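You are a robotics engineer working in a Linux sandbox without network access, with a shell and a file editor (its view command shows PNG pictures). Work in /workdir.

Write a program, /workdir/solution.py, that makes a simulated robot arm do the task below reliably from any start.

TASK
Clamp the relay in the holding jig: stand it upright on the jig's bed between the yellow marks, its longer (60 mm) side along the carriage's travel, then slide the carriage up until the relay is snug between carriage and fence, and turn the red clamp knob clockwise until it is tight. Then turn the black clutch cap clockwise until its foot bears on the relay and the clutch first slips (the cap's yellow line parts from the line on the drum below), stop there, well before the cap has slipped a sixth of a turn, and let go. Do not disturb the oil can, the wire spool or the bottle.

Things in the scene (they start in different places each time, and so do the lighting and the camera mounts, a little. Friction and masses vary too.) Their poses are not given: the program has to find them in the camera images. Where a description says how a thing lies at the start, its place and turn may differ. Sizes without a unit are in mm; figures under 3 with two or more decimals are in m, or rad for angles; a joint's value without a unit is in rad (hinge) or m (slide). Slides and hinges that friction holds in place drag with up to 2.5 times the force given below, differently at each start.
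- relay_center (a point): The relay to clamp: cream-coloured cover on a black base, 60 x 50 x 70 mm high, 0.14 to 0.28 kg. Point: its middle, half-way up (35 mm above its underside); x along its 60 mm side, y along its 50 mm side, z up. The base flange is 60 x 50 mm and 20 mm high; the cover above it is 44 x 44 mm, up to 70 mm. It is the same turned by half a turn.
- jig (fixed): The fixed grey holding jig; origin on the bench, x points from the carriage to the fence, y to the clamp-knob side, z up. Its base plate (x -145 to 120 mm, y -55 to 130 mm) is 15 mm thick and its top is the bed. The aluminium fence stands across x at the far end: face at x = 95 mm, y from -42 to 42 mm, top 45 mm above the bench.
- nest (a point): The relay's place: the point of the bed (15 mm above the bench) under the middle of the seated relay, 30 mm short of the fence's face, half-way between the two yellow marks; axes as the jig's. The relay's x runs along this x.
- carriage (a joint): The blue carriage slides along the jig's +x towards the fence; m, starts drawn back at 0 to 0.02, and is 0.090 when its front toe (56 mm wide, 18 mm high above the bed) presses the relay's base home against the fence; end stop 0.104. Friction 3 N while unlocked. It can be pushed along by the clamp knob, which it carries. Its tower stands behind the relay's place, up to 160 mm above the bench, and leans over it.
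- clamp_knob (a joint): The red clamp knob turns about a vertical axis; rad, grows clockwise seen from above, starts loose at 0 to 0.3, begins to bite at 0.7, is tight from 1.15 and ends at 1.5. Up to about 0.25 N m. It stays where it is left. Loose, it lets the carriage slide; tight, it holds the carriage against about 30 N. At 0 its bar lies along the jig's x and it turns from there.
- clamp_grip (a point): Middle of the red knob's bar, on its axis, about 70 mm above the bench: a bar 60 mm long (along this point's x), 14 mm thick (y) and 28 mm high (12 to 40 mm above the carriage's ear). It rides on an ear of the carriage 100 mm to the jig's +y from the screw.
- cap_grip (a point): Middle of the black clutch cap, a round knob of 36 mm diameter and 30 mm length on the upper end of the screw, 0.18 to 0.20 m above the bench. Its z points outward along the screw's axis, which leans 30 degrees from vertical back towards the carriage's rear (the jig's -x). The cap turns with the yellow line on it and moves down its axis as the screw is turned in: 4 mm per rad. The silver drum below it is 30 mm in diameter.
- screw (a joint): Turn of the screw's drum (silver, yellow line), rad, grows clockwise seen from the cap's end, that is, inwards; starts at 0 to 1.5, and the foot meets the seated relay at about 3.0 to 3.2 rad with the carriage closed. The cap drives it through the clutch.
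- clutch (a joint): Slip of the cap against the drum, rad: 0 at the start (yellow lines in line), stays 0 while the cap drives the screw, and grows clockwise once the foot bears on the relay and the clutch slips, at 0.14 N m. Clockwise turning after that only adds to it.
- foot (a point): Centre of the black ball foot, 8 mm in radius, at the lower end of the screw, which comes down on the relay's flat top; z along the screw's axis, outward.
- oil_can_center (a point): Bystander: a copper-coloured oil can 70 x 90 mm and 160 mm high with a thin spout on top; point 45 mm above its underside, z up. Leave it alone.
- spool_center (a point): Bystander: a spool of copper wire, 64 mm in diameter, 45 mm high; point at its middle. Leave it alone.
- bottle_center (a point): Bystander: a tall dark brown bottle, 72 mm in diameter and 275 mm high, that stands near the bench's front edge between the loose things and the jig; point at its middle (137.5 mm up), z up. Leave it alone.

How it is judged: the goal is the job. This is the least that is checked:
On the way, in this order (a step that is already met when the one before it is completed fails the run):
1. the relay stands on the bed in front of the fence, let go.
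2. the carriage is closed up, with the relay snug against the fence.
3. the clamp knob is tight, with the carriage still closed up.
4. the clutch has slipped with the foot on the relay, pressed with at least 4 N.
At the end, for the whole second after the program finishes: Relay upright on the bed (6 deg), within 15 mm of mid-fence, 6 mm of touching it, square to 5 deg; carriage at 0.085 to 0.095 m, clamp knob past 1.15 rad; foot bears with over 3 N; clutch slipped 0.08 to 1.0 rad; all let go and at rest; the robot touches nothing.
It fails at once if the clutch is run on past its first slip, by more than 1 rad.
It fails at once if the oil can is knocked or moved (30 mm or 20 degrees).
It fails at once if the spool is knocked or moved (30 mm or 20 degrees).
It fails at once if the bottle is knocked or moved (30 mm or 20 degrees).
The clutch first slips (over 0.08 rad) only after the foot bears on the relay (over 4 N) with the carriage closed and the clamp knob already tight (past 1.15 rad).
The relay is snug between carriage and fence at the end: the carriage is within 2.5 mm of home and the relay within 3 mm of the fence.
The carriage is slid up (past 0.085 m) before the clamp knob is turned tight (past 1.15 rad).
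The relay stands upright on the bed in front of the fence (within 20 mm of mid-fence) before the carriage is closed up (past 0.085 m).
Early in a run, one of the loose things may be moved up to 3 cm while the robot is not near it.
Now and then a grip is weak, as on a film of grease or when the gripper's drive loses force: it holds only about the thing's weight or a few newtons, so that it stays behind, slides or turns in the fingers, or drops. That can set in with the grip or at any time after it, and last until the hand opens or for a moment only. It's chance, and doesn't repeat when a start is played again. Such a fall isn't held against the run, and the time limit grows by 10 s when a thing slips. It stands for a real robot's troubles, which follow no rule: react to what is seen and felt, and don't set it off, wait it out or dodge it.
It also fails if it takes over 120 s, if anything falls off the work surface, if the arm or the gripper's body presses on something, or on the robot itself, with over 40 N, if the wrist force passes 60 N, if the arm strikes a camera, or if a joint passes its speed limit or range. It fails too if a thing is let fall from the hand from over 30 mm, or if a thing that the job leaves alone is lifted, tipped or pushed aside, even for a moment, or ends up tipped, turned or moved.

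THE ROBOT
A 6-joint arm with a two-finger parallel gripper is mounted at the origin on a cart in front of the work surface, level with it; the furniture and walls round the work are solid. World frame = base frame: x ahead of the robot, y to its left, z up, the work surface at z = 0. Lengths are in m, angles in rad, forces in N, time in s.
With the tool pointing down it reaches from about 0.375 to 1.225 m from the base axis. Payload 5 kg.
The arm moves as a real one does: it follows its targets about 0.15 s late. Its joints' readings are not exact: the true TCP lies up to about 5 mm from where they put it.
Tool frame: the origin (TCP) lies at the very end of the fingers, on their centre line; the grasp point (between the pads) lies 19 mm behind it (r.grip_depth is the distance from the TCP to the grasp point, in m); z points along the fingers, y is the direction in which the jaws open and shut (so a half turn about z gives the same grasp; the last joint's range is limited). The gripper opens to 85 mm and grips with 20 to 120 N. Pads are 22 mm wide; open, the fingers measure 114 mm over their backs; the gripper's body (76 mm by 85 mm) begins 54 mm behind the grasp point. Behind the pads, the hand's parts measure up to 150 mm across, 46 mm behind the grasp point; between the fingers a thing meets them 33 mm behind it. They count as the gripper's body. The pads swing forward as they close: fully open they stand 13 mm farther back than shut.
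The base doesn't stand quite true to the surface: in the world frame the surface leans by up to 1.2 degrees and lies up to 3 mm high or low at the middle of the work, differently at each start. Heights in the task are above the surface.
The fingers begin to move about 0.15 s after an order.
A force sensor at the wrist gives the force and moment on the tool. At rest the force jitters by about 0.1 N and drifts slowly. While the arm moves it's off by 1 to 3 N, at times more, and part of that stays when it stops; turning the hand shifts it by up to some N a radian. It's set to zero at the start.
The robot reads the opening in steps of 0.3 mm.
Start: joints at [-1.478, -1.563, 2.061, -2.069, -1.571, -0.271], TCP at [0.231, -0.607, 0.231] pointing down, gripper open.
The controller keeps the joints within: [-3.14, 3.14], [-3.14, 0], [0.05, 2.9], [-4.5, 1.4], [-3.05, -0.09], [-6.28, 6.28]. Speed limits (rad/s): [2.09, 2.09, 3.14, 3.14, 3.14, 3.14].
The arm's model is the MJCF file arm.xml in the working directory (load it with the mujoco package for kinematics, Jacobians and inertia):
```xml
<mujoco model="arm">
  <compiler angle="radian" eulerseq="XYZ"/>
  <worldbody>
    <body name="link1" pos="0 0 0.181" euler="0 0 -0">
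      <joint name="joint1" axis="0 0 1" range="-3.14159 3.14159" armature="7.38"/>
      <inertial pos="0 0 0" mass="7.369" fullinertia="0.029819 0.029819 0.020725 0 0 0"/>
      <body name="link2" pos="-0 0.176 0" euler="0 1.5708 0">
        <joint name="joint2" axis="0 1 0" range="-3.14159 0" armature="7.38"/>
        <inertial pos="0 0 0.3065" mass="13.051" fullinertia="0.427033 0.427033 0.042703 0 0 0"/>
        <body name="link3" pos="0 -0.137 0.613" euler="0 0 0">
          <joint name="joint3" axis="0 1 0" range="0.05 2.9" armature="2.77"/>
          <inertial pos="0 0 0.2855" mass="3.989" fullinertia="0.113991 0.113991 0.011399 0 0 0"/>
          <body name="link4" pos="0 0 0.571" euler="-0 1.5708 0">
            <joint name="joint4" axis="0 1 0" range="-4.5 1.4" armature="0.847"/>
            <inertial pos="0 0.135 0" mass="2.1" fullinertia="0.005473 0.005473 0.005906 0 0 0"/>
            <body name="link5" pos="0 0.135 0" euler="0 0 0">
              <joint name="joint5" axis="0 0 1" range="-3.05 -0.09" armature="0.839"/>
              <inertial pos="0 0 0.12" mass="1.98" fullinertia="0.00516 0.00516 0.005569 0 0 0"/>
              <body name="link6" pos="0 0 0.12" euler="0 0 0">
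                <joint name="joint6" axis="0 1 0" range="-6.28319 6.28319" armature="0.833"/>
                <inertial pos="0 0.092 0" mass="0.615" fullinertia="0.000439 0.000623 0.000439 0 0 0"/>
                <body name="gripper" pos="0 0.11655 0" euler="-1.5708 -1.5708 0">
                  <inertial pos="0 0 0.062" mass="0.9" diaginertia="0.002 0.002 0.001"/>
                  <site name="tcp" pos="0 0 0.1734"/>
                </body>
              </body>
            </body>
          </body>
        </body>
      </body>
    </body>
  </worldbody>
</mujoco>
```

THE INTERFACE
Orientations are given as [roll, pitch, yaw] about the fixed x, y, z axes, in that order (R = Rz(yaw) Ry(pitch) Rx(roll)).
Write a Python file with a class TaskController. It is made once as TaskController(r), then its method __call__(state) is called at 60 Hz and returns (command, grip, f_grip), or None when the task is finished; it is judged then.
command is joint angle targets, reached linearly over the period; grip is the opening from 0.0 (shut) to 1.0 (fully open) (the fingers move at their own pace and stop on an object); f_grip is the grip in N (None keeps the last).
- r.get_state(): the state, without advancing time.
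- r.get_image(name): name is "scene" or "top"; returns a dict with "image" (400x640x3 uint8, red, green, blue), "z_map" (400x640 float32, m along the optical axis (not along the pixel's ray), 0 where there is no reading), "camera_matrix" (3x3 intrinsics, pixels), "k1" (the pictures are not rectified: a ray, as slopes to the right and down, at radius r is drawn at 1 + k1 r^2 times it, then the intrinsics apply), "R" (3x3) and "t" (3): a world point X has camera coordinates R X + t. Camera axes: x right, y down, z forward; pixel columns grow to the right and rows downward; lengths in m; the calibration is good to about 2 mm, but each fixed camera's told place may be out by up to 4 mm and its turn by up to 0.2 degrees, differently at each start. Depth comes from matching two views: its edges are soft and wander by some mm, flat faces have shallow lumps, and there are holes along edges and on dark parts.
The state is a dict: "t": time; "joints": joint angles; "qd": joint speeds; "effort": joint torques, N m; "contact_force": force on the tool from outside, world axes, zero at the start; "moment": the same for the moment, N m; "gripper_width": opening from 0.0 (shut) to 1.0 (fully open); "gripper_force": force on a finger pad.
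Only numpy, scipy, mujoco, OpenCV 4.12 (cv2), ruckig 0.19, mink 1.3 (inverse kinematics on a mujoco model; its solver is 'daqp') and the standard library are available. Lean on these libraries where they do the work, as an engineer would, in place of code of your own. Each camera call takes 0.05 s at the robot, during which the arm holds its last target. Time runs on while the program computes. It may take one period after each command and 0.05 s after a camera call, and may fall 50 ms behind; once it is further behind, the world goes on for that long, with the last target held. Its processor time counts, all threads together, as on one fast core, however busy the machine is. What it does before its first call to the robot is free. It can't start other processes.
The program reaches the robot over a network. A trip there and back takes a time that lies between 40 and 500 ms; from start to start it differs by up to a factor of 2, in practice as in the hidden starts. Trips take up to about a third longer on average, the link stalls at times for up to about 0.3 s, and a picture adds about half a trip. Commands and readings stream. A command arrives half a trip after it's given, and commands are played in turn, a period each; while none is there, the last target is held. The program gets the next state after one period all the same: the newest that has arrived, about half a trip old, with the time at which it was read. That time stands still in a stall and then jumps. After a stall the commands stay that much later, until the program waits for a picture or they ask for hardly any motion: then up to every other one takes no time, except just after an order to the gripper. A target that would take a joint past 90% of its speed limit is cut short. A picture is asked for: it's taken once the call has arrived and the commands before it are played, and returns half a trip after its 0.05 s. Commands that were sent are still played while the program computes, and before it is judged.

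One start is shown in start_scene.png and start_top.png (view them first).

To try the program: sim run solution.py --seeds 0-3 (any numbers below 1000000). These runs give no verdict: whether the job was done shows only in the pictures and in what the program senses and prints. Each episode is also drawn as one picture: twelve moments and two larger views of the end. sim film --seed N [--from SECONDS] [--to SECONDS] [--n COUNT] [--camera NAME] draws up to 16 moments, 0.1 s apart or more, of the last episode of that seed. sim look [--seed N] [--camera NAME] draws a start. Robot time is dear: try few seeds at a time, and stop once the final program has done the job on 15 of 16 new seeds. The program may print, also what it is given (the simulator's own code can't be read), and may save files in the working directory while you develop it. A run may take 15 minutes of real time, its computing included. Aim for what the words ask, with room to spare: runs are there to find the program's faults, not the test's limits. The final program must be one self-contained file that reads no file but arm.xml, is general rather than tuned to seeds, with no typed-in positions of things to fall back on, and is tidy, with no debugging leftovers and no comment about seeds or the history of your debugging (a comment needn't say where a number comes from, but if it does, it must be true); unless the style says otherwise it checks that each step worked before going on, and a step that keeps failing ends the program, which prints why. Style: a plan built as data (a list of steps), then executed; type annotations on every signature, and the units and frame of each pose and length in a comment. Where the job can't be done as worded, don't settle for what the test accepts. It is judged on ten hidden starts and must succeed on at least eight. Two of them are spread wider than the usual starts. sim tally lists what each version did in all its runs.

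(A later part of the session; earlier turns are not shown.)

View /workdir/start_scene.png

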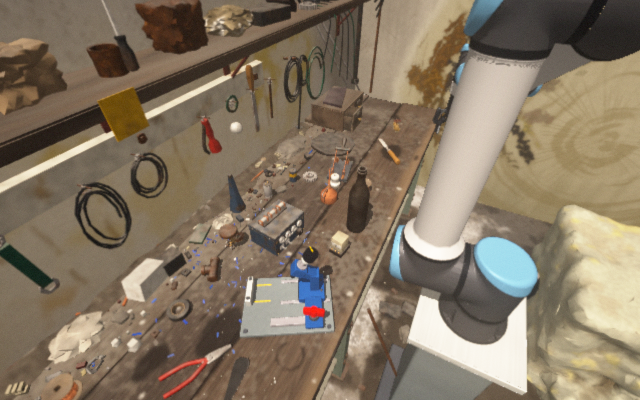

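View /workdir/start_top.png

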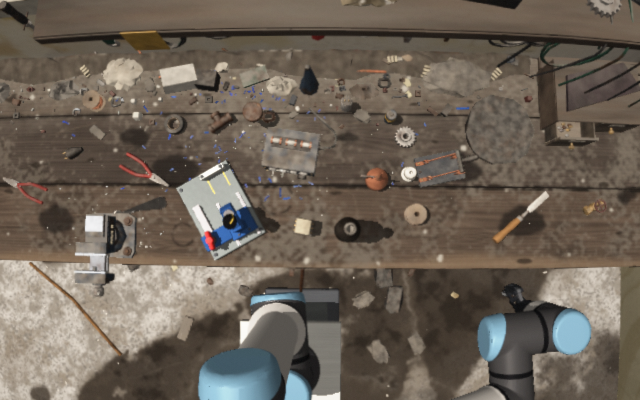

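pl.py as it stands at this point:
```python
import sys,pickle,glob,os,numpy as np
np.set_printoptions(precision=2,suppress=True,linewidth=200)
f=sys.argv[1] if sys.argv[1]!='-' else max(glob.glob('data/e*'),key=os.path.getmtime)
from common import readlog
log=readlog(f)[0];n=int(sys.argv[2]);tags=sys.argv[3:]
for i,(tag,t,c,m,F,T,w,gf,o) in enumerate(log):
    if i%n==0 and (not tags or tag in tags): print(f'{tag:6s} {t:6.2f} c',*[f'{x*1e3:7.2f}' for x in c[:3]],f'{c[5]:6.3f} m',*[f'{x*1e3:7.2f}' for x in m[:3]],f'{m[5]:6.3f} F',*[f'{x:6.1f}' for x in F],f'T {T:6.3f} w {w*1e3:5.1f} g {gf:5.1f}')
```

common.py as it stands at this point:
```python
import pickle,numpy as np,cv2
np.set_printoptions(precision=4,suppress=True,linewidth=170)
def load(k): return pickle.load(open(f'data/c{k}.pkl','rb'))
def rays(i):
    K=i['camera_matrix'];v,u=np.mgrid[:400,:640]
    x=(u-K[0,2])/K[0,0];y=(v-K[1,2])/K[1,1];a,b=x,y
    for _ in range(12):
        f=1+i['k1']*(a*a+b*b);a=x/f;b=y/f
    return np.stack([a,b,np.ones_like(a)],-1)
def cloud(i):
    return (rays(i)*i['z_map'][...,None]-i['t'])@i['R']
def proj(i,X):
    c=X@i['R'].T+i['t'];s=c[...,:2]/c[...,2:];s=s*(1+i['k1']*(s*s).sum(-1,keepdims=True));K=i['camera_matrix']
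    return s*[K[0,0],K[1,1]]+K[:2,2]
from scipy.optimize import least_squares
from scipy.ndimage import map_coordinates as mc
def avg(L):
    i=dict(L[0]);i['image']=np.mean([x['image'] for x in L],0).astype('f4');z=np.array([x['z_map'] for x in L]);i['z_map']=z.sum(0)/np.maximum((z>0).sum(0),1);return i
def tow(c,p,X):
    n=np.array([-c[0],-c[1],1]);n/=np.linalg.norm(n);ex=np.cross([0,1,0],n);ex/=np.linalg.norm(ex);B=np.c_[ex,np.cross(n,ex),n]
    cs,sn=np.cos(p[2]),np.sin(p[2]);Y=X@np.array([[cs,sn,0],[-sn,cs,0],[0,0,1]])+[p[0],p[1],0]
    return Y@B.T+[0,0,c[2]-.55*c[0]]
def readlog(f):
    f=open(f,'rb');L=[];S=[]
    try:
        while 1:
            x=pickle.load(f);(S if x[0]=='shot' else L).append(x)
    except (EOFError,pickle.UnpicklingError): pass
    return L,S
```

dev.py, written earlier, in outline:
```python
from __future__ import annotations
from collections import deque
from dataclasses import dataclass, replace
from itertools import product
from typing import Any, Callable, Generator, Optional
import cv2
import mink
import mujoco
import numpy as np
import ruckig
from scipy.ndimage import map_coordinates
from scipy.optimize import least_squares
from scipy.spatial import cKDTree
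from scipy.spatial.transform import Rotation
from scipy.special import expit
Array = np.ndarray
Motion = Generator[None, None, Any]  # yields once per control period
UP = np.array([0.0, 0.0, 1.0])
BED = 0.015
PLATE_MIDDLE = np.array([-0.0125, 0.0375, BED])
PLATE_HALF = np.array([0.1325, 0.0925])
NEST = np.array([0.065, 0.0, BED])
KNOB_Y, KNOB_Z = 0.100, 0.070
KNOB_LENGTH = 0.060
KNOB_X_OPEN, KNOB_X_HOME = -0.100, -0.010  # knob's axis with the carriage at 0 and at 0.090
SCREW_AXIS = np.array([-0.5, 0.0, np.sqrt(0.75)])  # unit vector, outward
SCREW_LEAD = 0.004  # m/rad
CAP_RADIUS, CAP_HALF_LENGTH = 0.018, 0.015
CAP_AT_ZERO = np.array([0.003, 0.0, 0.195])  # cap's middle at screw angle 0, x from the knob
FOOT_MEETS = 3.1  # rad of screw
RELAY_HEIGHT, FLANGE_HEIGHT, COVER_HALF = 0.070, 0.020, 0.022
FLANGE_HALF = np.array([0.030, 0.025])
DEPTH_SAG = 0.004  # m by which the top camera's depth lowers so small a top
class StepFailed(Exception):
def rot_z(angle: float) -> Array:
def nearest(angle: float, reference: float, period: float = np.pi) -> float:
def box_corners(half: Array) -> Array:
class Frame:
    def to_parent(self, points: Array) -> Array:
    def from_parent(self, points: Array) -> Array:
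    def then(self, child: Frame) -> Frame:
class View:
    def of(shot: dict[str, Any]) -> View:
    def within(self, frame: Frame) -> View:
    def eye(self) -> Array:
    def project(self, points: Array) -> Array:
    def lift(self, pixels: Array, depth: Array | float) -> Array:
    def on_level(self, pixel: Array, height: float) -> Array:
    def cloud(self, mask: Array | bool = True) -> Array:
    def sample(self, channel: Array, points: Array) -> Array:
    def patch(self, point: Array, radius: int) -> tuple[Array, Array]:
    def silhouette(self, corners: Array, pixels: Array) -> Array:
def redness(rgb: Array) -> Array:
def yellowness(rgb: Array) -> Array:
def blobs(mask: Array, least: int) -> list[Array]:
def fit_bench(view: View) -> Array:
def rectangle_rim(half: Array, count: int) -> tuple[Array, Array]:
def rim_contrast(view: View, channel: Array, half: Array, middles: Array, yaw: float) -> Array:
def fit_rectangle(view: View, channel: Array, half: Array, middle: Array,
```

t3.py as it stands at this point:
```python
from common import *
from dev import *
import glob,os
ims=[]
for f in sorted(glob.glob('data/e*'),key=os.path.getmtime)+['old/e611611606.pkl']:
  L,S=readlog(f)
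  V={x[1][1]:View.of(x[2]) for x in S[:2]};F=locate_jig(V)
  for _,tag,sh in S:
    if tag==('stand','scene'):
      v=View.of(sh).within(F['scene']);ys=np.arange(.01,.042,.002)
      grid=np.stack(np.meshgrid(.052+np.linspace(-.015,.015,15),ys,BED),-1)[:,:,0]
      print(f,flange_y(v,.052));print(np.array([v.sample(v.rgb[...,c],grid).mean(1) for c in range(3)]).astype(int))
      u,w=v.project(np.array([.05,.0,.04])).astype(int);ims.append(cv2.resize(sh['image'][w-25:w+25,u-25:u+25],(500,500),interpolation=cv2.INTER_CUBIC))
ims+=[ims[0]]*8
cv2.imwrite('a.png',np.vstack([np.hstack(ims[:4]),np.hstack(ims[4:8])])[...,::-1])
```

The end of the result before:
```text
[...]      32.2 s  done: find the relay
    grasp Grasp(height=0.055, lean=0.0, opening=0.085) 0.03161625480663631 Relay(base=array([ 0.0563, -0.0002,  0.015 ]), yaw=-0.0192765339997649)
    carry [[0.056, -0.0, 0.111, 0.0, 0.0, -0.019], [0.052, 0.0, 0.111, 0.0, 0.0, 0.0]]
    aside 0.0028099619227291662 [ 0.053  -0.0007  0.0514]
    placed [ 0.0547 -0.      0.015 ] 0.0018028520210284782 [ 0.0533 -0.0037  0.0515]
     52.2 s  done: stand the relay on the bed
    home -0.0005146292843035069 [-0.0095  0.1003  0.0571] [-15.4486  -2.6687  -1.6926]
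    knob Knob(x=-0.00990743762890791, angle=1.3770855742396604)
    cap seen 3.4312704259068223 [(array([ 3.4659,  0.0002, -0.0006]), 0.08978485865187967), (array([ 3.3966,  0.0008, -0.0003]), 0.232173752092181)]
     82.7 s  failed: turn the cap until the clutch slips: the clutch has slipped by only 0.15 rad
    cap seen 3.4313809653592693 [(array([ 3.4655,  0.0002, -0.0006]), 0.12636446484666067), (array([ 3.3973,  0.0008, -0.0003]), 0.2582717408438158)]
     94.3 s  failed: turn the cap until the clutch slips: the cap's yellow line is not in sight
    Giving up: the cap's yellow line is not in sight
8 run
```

```bash
cd /workdir; python pl.py data/e668729002.pkl 20 turn | awk '$17>5 && $NF>5' | cut -c8-14,44-52,78-140; echo;  python pl.py data/e355261720.pkl 20 turn | awk '$NF>5' | cut -c8-14,44-52,78-140;  python pl.py data/e668729002.pkl 10 pick | sed -n 15,32p; cat > t3.py <<'E'
from common import *
from dev import *
import glob,os
ims=[]
for f in ['data/e355261720.pkl','data/e691239501.pkl']:
  L,S=readlog(f)
  V={x[1][1]:View.of(x[2]) for x in S[:2]};F=locate_jig(V)
  for _,tag,sh in S:
    v=View.of(sh).within(F[tag[1]])
    if tag==('stand','top') or tag[0]=='turn':
      DBG.clear()
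      if tag[0]=='stand': print(locate_relay(v),DBG,cream_spots(v))
      else:
        try: locate_cap_line([v],-.01)
        except StepFailed: pass
        print(tag,DBG)
      u,w=v.project(np.array([.05,.0,.04]) if tag[0]=='stand' else cap_middle(-.01,3.)).astype(int);ims.append(cv2.resize(sh['image'][w-25:w+25,u-25:u+25],(400,400),interpolation=cv2.INTER_CUBIC))
ims+=[ims[0]*0]*8
cv2.imwrite('a.png',np.vstack([np.hstack(ims[i:i+5]) for i in (0,5,10,15)])[...,::-1])
E
python t3.py
```

View /workdir/a.png

```text
 65.30 571 m    71 F   -0.6    0.6    4.2 T -0.006 w  35.0 g  29.7
 65.67 349 m    71 F   -1.1    0.7    4.2 T  0.002 w  35.0 g  29.6
 65.98 116 m    54 F   -0.2    0.7    2.1 T  0.045 w  35.0 g  29.7
 66.35 882 m    19 F   -0.0    0.3    2.0 T  0.049 w  35.0 g  29.7
 66.68 649 m    86 F    1.0    0.3    0.9 T  0.052 w  35.0 g  29.9
 66.98 416 m    76 F    1.8   -0.1    0.3 T  0.060 w  35.0 g  29.9
 67.30 182 m    55 F    2.4   -0.5    0.0 T  0.063 w  35.0 g  30.0
 67.64 051 m    15 F    2.7   -1.2   -0.7 T  0.066 w  35.0 g  30.1
 67.97 270 m    82 F    2.6   -1.5   -1.3 T  0.070 w  35.0 g  30.1
 68.35 431 m    81 F    2.3   -1.5   -1.3 T  0.071 w  35.0 g  30.2
 68.64 547 m    69 F    2.8   -2.0   -2.4 T  0.068 w  35.0 g  30.2
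 68.99 647 m    37 F    2.4   -1.8   -2.2 T  0.066 w  35.0 g  30.2
 69.28 747 m    39 F    2.3   -1.7   -2.4 T  0.064 w  35.0 g  30.2
 69.67 847 m    54 F    3.1   -1.9   -3.2 T  0.070 w  35.0 g  30.4
 69.94 947 m    37 F    8.0   -2.3   -9.4 T  0.115 w  35.0 g  31.2
 70.35 047 m    59 F   13.8   -3.4  -16.2 T  0.194 w  35.0 g  32.1
 70.68 127 m    59 F   17.6   -4.1  -20.0 T  0.278 w  35.0 g  32.6
 71.00 127 m    54 F   19.6   -4.8  -21.1 T  0.339 w  35.0 g  32.9
 71.34 127 m    24 F   17.9   -4.4  -18.3 T  0.334 w  35.0 g  33.2
 71.67 127 m    26 F   16.1   -4.1  -15.6 T  0.319 w  35.0 g  33.5
 81.92 571 m    71 F   -1.1    0.6    4.6 T -0.003 w  35.0 g  29.5
 82.24 546 m    71 F   -1.0    0.7    3.6 T  0.002 w  35.0 g  29.5
 82.56 446 m    71 F   -0.3    0.6    1.7 T  0.008 w  35.0 g  29.7
 82.91 346 m    03 F    3.0    0.1   -2.3 T  0.218 w  35.0 g  30.4
 83.20 331 m    16 F    8.3   -0.3   -7.8 T  0.330 w  35.0 g  31.1
 83.58 331 m    34 F    8.6   -1.1   -8.0 T  0.344 w  35.0 g  31.1
 83.86 331 m    31 F    7.4   -1.2   -6.4 T  0.338 w  35.0 g  31.2

 73.90 571 m   -71 F   -6.5    0.4    4.3 T  0.001 w  35.0 g  29.3
 74.23 571 m   -71 F   -5.9    0.2    3.9 T  0.003 w  35.0 g  29.2
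 74.56 396 m   -71 F   -5.3    0.3    3.3 T  0.003 w  35.0 g  29.3
 74.88 162 m   -94 F   -4.9    0.7    3.4 T  0.040 w  35.0 g  29.4
 75.23 929 m    67 F   -3.3    0.7    3.6 T  0.043 w  35.0 g  29.4
 75.57 696 m    45 F   -2.6    0.1    2.5 T  0.043 w  35.0 g  29.5
 75.88 462 m    24 F   -1.8    0.0    2.4 T  0.046 w  35.0 g  29.6
 76.24 229 m    73 F   -0.7   -0.3    1.6 T  0.047 w  35.0 g  29.7
 76.56 004 m    51 F   -0.4   -1.1    1.0 T  0.049 w  35.0 g  29.8
 76.87 238 m    35 F   -0.3   -1.6    0.6 T  0.053 w  35.0 g  29.8
 77.18 446 m    86 F   -0.2   -1.8    0.0 T  0.055 w  35.0 g  29.8
 77.54 595 m    33 F   -0.1   -2.3    0.2 T  0.053 w  35.0 g  29.9
 77.90 704 m    26 F   -0.6   -2.2   -0.1 T  0.053 w  35.0 g  29.9
 78.22 804 m    50 F   -0.5   -1.9    0.4 T  0.049 w  35.0 g  29.9
 78.58 904 m    56 F   -1.0   -1.7    0.1 T  0.047 w  35.0 g  29.9
 78.90 004 m    54 F    3.6   -2.7   -5.3 T  0.073 w  35.0 g  30.6
 79.20 104 m    44 F    8.0   -3.7  -10.5 T  0.120 w  35.0 g  31.3
 79.55 204 m    47 F   11.3   -4.3  -13.8 T  0.177 w  35.0 g  31.8
 79.85 304 m    36 F   14.5   -5.0  -16.3 T  0.253 w  35.0 g  32.1
 80.24 319 m    54 F   15.4   -5.5  -16.8 T  0.280 w  35.0 g  32.4
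 80.57 319 m    98 F   14.8   -5.4  -14.8 T  0.296 w  35.0 g  32.6
 80.88 319 m    18 F   13.1   -5.0  -12.0 T  0.287 w  35.0 g  32.9
 90.25 571 m    71 F   -6.2    0.5    4.4 T  0.006 w  35.0 g  29.1
 90.58 571 m    71 F   -5.9    0.4    4.4 T  0.002 w  35.0 g  29.2
 90.96 551 m    71 F   -5.1    0.4    3.4 T  0.003 w  35.0 g  29.3
 91.28 451 m    69 F   -4.5    0.6    3.0 T  0.016 w  35.0 g  29.4
 91.62 356 m    90 F    0.2   -0.3   -1.5 T  0.223 w  35.0 g  30.1
 91.89 356 m    08 F    3.9   -0.9   -5.5 T  0.306 w  35.0 g  30.6
 92.28 356 m    56 F    3.9   -1.1   -4.6 T  0.305 w  35.0 g  30.6
 92.58 356 m    56 F    3.2   -1.0   -3.5 T  0.302 w  35.0 g  30.7
pick     9.35 c  -99.18 -463.76   36.30  0.228 m  -99.15 -463.85   63.25  0.228 F    0.2   -0.9   -0.0 T  0.031 w  85.1 g   0.0
pick     9.53 c  -99.18 -463.76   36.30  0.228 m  -99.24 -463.66   43.53  0.228 F    0.6   -1.1   -0.3 T  0.030 w  85.1 g   0.0
pick     9.66 c  -99.18 -463.76   36.30  0.228 m  -99.28 -463.58   37.56  0.228 F    0.6   -0.8   -0.2 T  0.035 w  85.1 g   0.0
pick     9.86 c  -99.18 -463.76   36.30  0.228 m  -99.20 -463.72   36.32  0.228 F    0.7   -1.0    0.3 T  0.031 w  73.0 g   0.0
pick    10.00 c  -99.18 -463.76   36.30  0.228 m  -99.17 -463.74   36.30  0.228 F    0.7   -1.0    0.3 T  0.035 w  52.5 g   0.0
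pick    10.19 c  -99.18 -463.76   39.47  0.228 m  -99.06 -463.98   36.55  0.228 F    0.9   -1.2    2.5 T  0.031 w  44.4 g  52.2
pick    10.34 c  -99.18 -463.76   61.98  0.228 m  -99.08 -463.98   36.53  0.228 F    0.9   -1.3    1.9 T  0.042 w  44.7 g  21.9
pick    10.52 c  -99.18 -463.76   83.81  0.228 m  -99.09 -463.94   36.47  0.228 F    1.1   -1.6    1.3 T  0.045 w  44.7 g  11.7
pick    10.68 c  -99.18 -463.76   86.30  0.228 m  -99.26 -463.60   37.84  0.228 F    0.8   -1.4   -1.3 T  0.033 w  44.7 g  11.0
pick    10.86 c  -99.18 -463.76   86.30  0.228 m  -99.27 -463.55   55.14  0.228 F    0.6   -0.6   -1.7 T  0.032 w  44.7 g   7.2
pick    11.01 c  -99.18 -463.76   86.30  0.228 m  -99.10 -463.84   75.79  0.228 F    0.3   -0.4   -0.3 T  0.031 w  40.4 g   0.0
pick    11.18 c  -99.18 -463.76   86.30  0.228 m  -99.07 -463.97   85.49  0.228 F    0.6   -1.0    0.3 T  0.028 w  12.8 g   0.0
pick    11.32 c  -99.18 -463.76   86.30  0.228 m  -99.14 -463.81   86.26  0.228 F    0.6   -0.8   -0.0 T  0.028 w   0.0 g   0.0
pick    11.50 c  -99.18 -463.76   86.30  0.228 m  -99.18 -463.76   86.29  0.228 F    0.5   -0.8   -0.1 T  0.030 w   0.0 g   0.0
pick    11.62 c  -99.18 -463.76   86.30  0.228 m  -99.16 -463.77   86.32  0.228 F    0.5   -0.8   -0.2 T  0.027 w   0.0 g   0.0
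pick    11.85 c  -99.18 -463.76   86.30  0.228 m  -99.19 -463.76   86.30  0.228 F    0.5   -0.8   -0.1 T  0.030 w   2.4 g   0.0
pick    12.00 c  -99.18 -463.76   86.30  0.228 m  -99.18 -463.77   86.29  0.228 F    0.5   -0.9   -0.1 T  0.027 w  24.6 g   0.0
pick    12.16 c  -99.18 -463.76   86.30  0.228 m  -99.16 -463.75   86.32  0.228 F    0.5   -0.9   -0.1 T  0.029 w  48.1 g   0.0
None [(array([ 0.0563, -0.0006,  0.085 ]), 1.5560523282629626, 0.6333333333333333, 0.08292395615426672, [20.5159, 112.73599])] [array([0.067 , 0.0049, 0.0864]), array([0.0369, 0.016 , 0.0564]), array([ 0.4071, -0.2989,  0.0518]), array([ 0.4854, -0.1665,  0.1375]), array([ 0.4582, -0.2295,  0.1059]), array([0.7495, 0.122 , 0.1168]), array([ 0.3693, -0.3281,  0.0902]), array([ 0.2599, -0.4487,  0.1201])]
Relay(base=array([ 0.0547, -0.    ,  0.015 ]), yaw=3.1433955056108216) [(array([ 0.0547, -0.    ,  0.085 ]), 1.5725991788159253, 0.7416666666666667, 0.08288649767385806, [18.356232, 95.63849])] [array([0.0667, 0.0076, 0.0789]), array([0.0391, 0.0153, 0.0656]), array([ 0.4122, -0.3002,  0.0419]), array([ 0.4911, -0.1674,  0.1197]), array([ 0.4582, -0.2295,  0.106 ]), array([0.774 , 0.1278, 0.0859]), array([ 0.3719, -0.3319,  0.0805]), array([ 0.2674, -0.4531,  0.1023])]
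('turn', 'scene') [(array([ 3.4667,  0.0003, -0.0006]), 0.09040344422250556)]
('turn', 'top') [(array([ 3.3971,  0.0009, -0.0003]), 0.233860795617487)]
('turn', 'scene') [(array([ 3.4662,  0.0003, -0.0006]), 0.12707914258930178)]
('turn', 'top') [(array([ 3.3978,  0.0009, -0.0003]), 0.2600357120697301)]
('turn', 'scene') [(array([ 3.6024,  0.0002, -0.0004]), 1.1463490180932039)]
('turn', 'top') []
('turn', 'scene') [(array([ 3.6031,  0.0002, -0.0004]), 1.2748752552775493)]
('turn', 'top') []
Relay(base=array([0.0556, 0.001 , 0.015 ]), yaw=0.01412783343892168) [(array([0.0556, 0.001 , 0.085 ]), 0.01412783343892168, 1.0, 0.08725389539884772, [56.806686, 15.986084])] [array([-0.3428, -0.2247,  0.0449]), array([ 0.0703, -0.0274,  0.0329]), array([ 0.0449, -0.0009,  0.0908]), array([-0.3173, -0.1972,  0.0467]), array([0.4861, 0.2085, 0.0409]), array([-0.0376, -0.4567,  0.051 ]), array([0.4975, 0.1672, 0.0396]), array([0.5082, 0.1778, 0.0463])]
('turn', 'scene') [(array([ 3.3522, -0.    , -0.0004]), 0.0542542875671721)]
('turn', 'top') [(array([ 3.412 ,  0.0006, -0.0006]), 0.21542474091542915)]
('turn', 'scene') [(array([ 3.357 , -0.    , -0.0004]), 0.059482601180995576)]
('turn', 'top') [(array([ 3.4157,  0.0006, -0.0007]), 0.21454291176437232)]
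('turn', 'scene') [(array([ 3.395 , -0.    , -0.0004]), 0.050913473585175964)]
('turn', 'top') [(array([ 3.2028, -0.0001, -0.0005]), 3.2550223907012876)]
```

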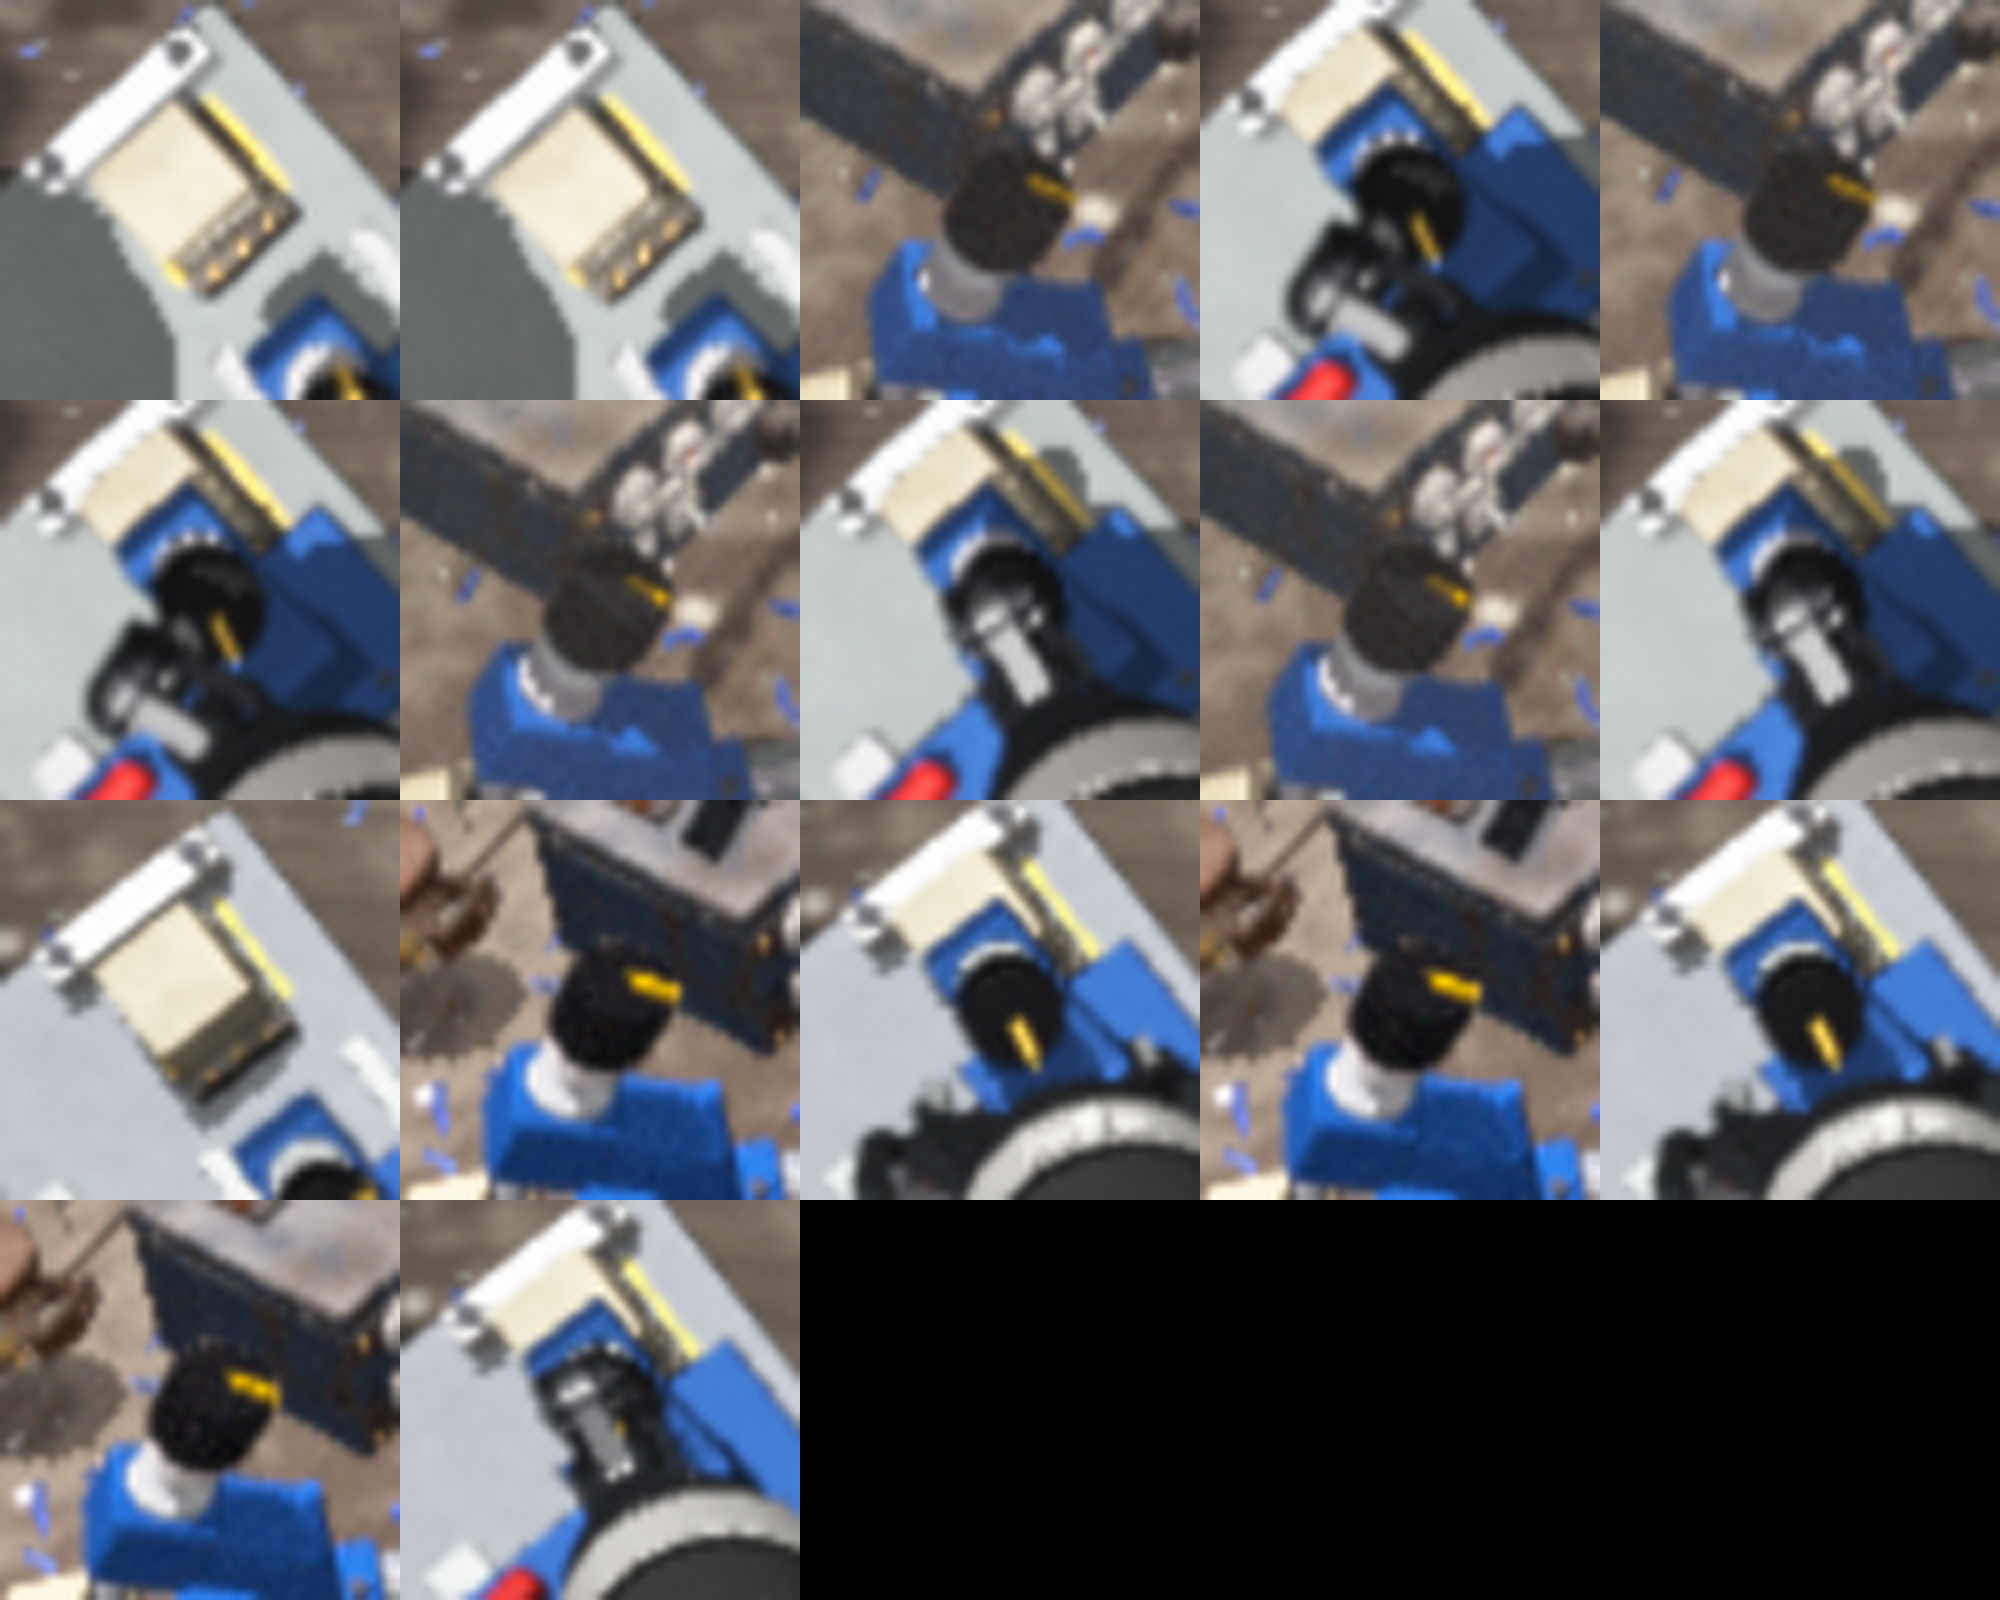

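```bash
cd /workdir; cat > t4.py <<'E'
from common import *
from dev import *
import glob,os,sys
A=np.arange(2.9,3.86,.05)
print(' '*17,*[f'{a:4.2f}' for a in A])
for f in sys.argv[1:]:
  L,S=readlog(f)
  try: V={x[1][1]:View.of(x[2]) for x in S[:2]};F=locate_jig(V)
  except: continue
  V=[V[n].within(F[n]) for n in V];k=locate_knob(V);ca=locate_cap_line(V,k.x)
  R=[]
  for l in L:
    if l[0]=='turn' and l[7]>20: R.append(l)
    elif R and l[8]>.05: break
  if not R: continue
  a=np.maximum.accumulate([np.pi/2+ca-l[3][5] for l in R]);T=[l[5] for l in R]
  sh=[x for x in S if x[1]==('turn','scene')][0]
  try: seen=locate_cap_line([View.of(sh[2]).within(F['scene'])],-.01)
  except StepFailed: seen=0
  print(f'{f[5:11]} {a[-1]:.2f} {seen:.2f} ',*[f'{1e3*np.interp(x,a,T):4.0f}' if x<a[-1] else '    ' for x in A],f'F{max(np.linalg.norm(l[4]) for l in R):.0f}')
E
python t4.py $(ls -tr old/e* data/e* | tail -13)
```

```text
                  2.90 2.95 3.00 3.05 3.10 3.15 3.20 3.25 3.30 3.35 3.40 3.45 3.50 3.55 3.60 3.65 3.70 3.75 3.80 3.85
611611 3.61 3.60    54   54   55   56   74  147  171  172  172  170  172  174  174  167  168                          F26
419806 3.53 3.50    70   70   67   67   71   95  125  155  157  156  156  157  154                                    F17
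275745 3.49 3.41    86   89   89   84   93  113  143  163  182  182  182  183                                         F14
152665 3.55 3.50    57   55   54   53   61   82   90  157  205  218  216  217  215  211                               F22
673581 3.54 3.47    66   68   56   57   57   89  114  153  203  242  275  276  271                                    F21
e17556 3.62 3.57    29   28   26   29   30   50   76  125  162  200  244  244  245  244  245                          F19
e67524 3.64 3.50    32   34   32   32   32   43   81  100  148  197  235  264  265  260  262                          F21
e68078 3.54 3.47    78   80   80   84   84  106  145  174  225  264  279  284  282                                    F22
e69123 3.55 3.35    74   73   73   74   83  103  134  174  208  243  291  335  352                                    F24
e14925 3.57 3.49    65   63   64   62   69   98  119  159  204  235  279  328  329  332                               F27
e93782 3.55 3.58    55   52   51   54   64   95  141  185  236  256  255  255  251                                    F19
e66872 3.59 3.36    66   69   63   63   66   83  111  139  180  216  253  300  339  337                               F30
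e35526 3.65 3.47    51   51   48   53   49   59   79  104  133  164  195  240  272  278  293                          F23
```

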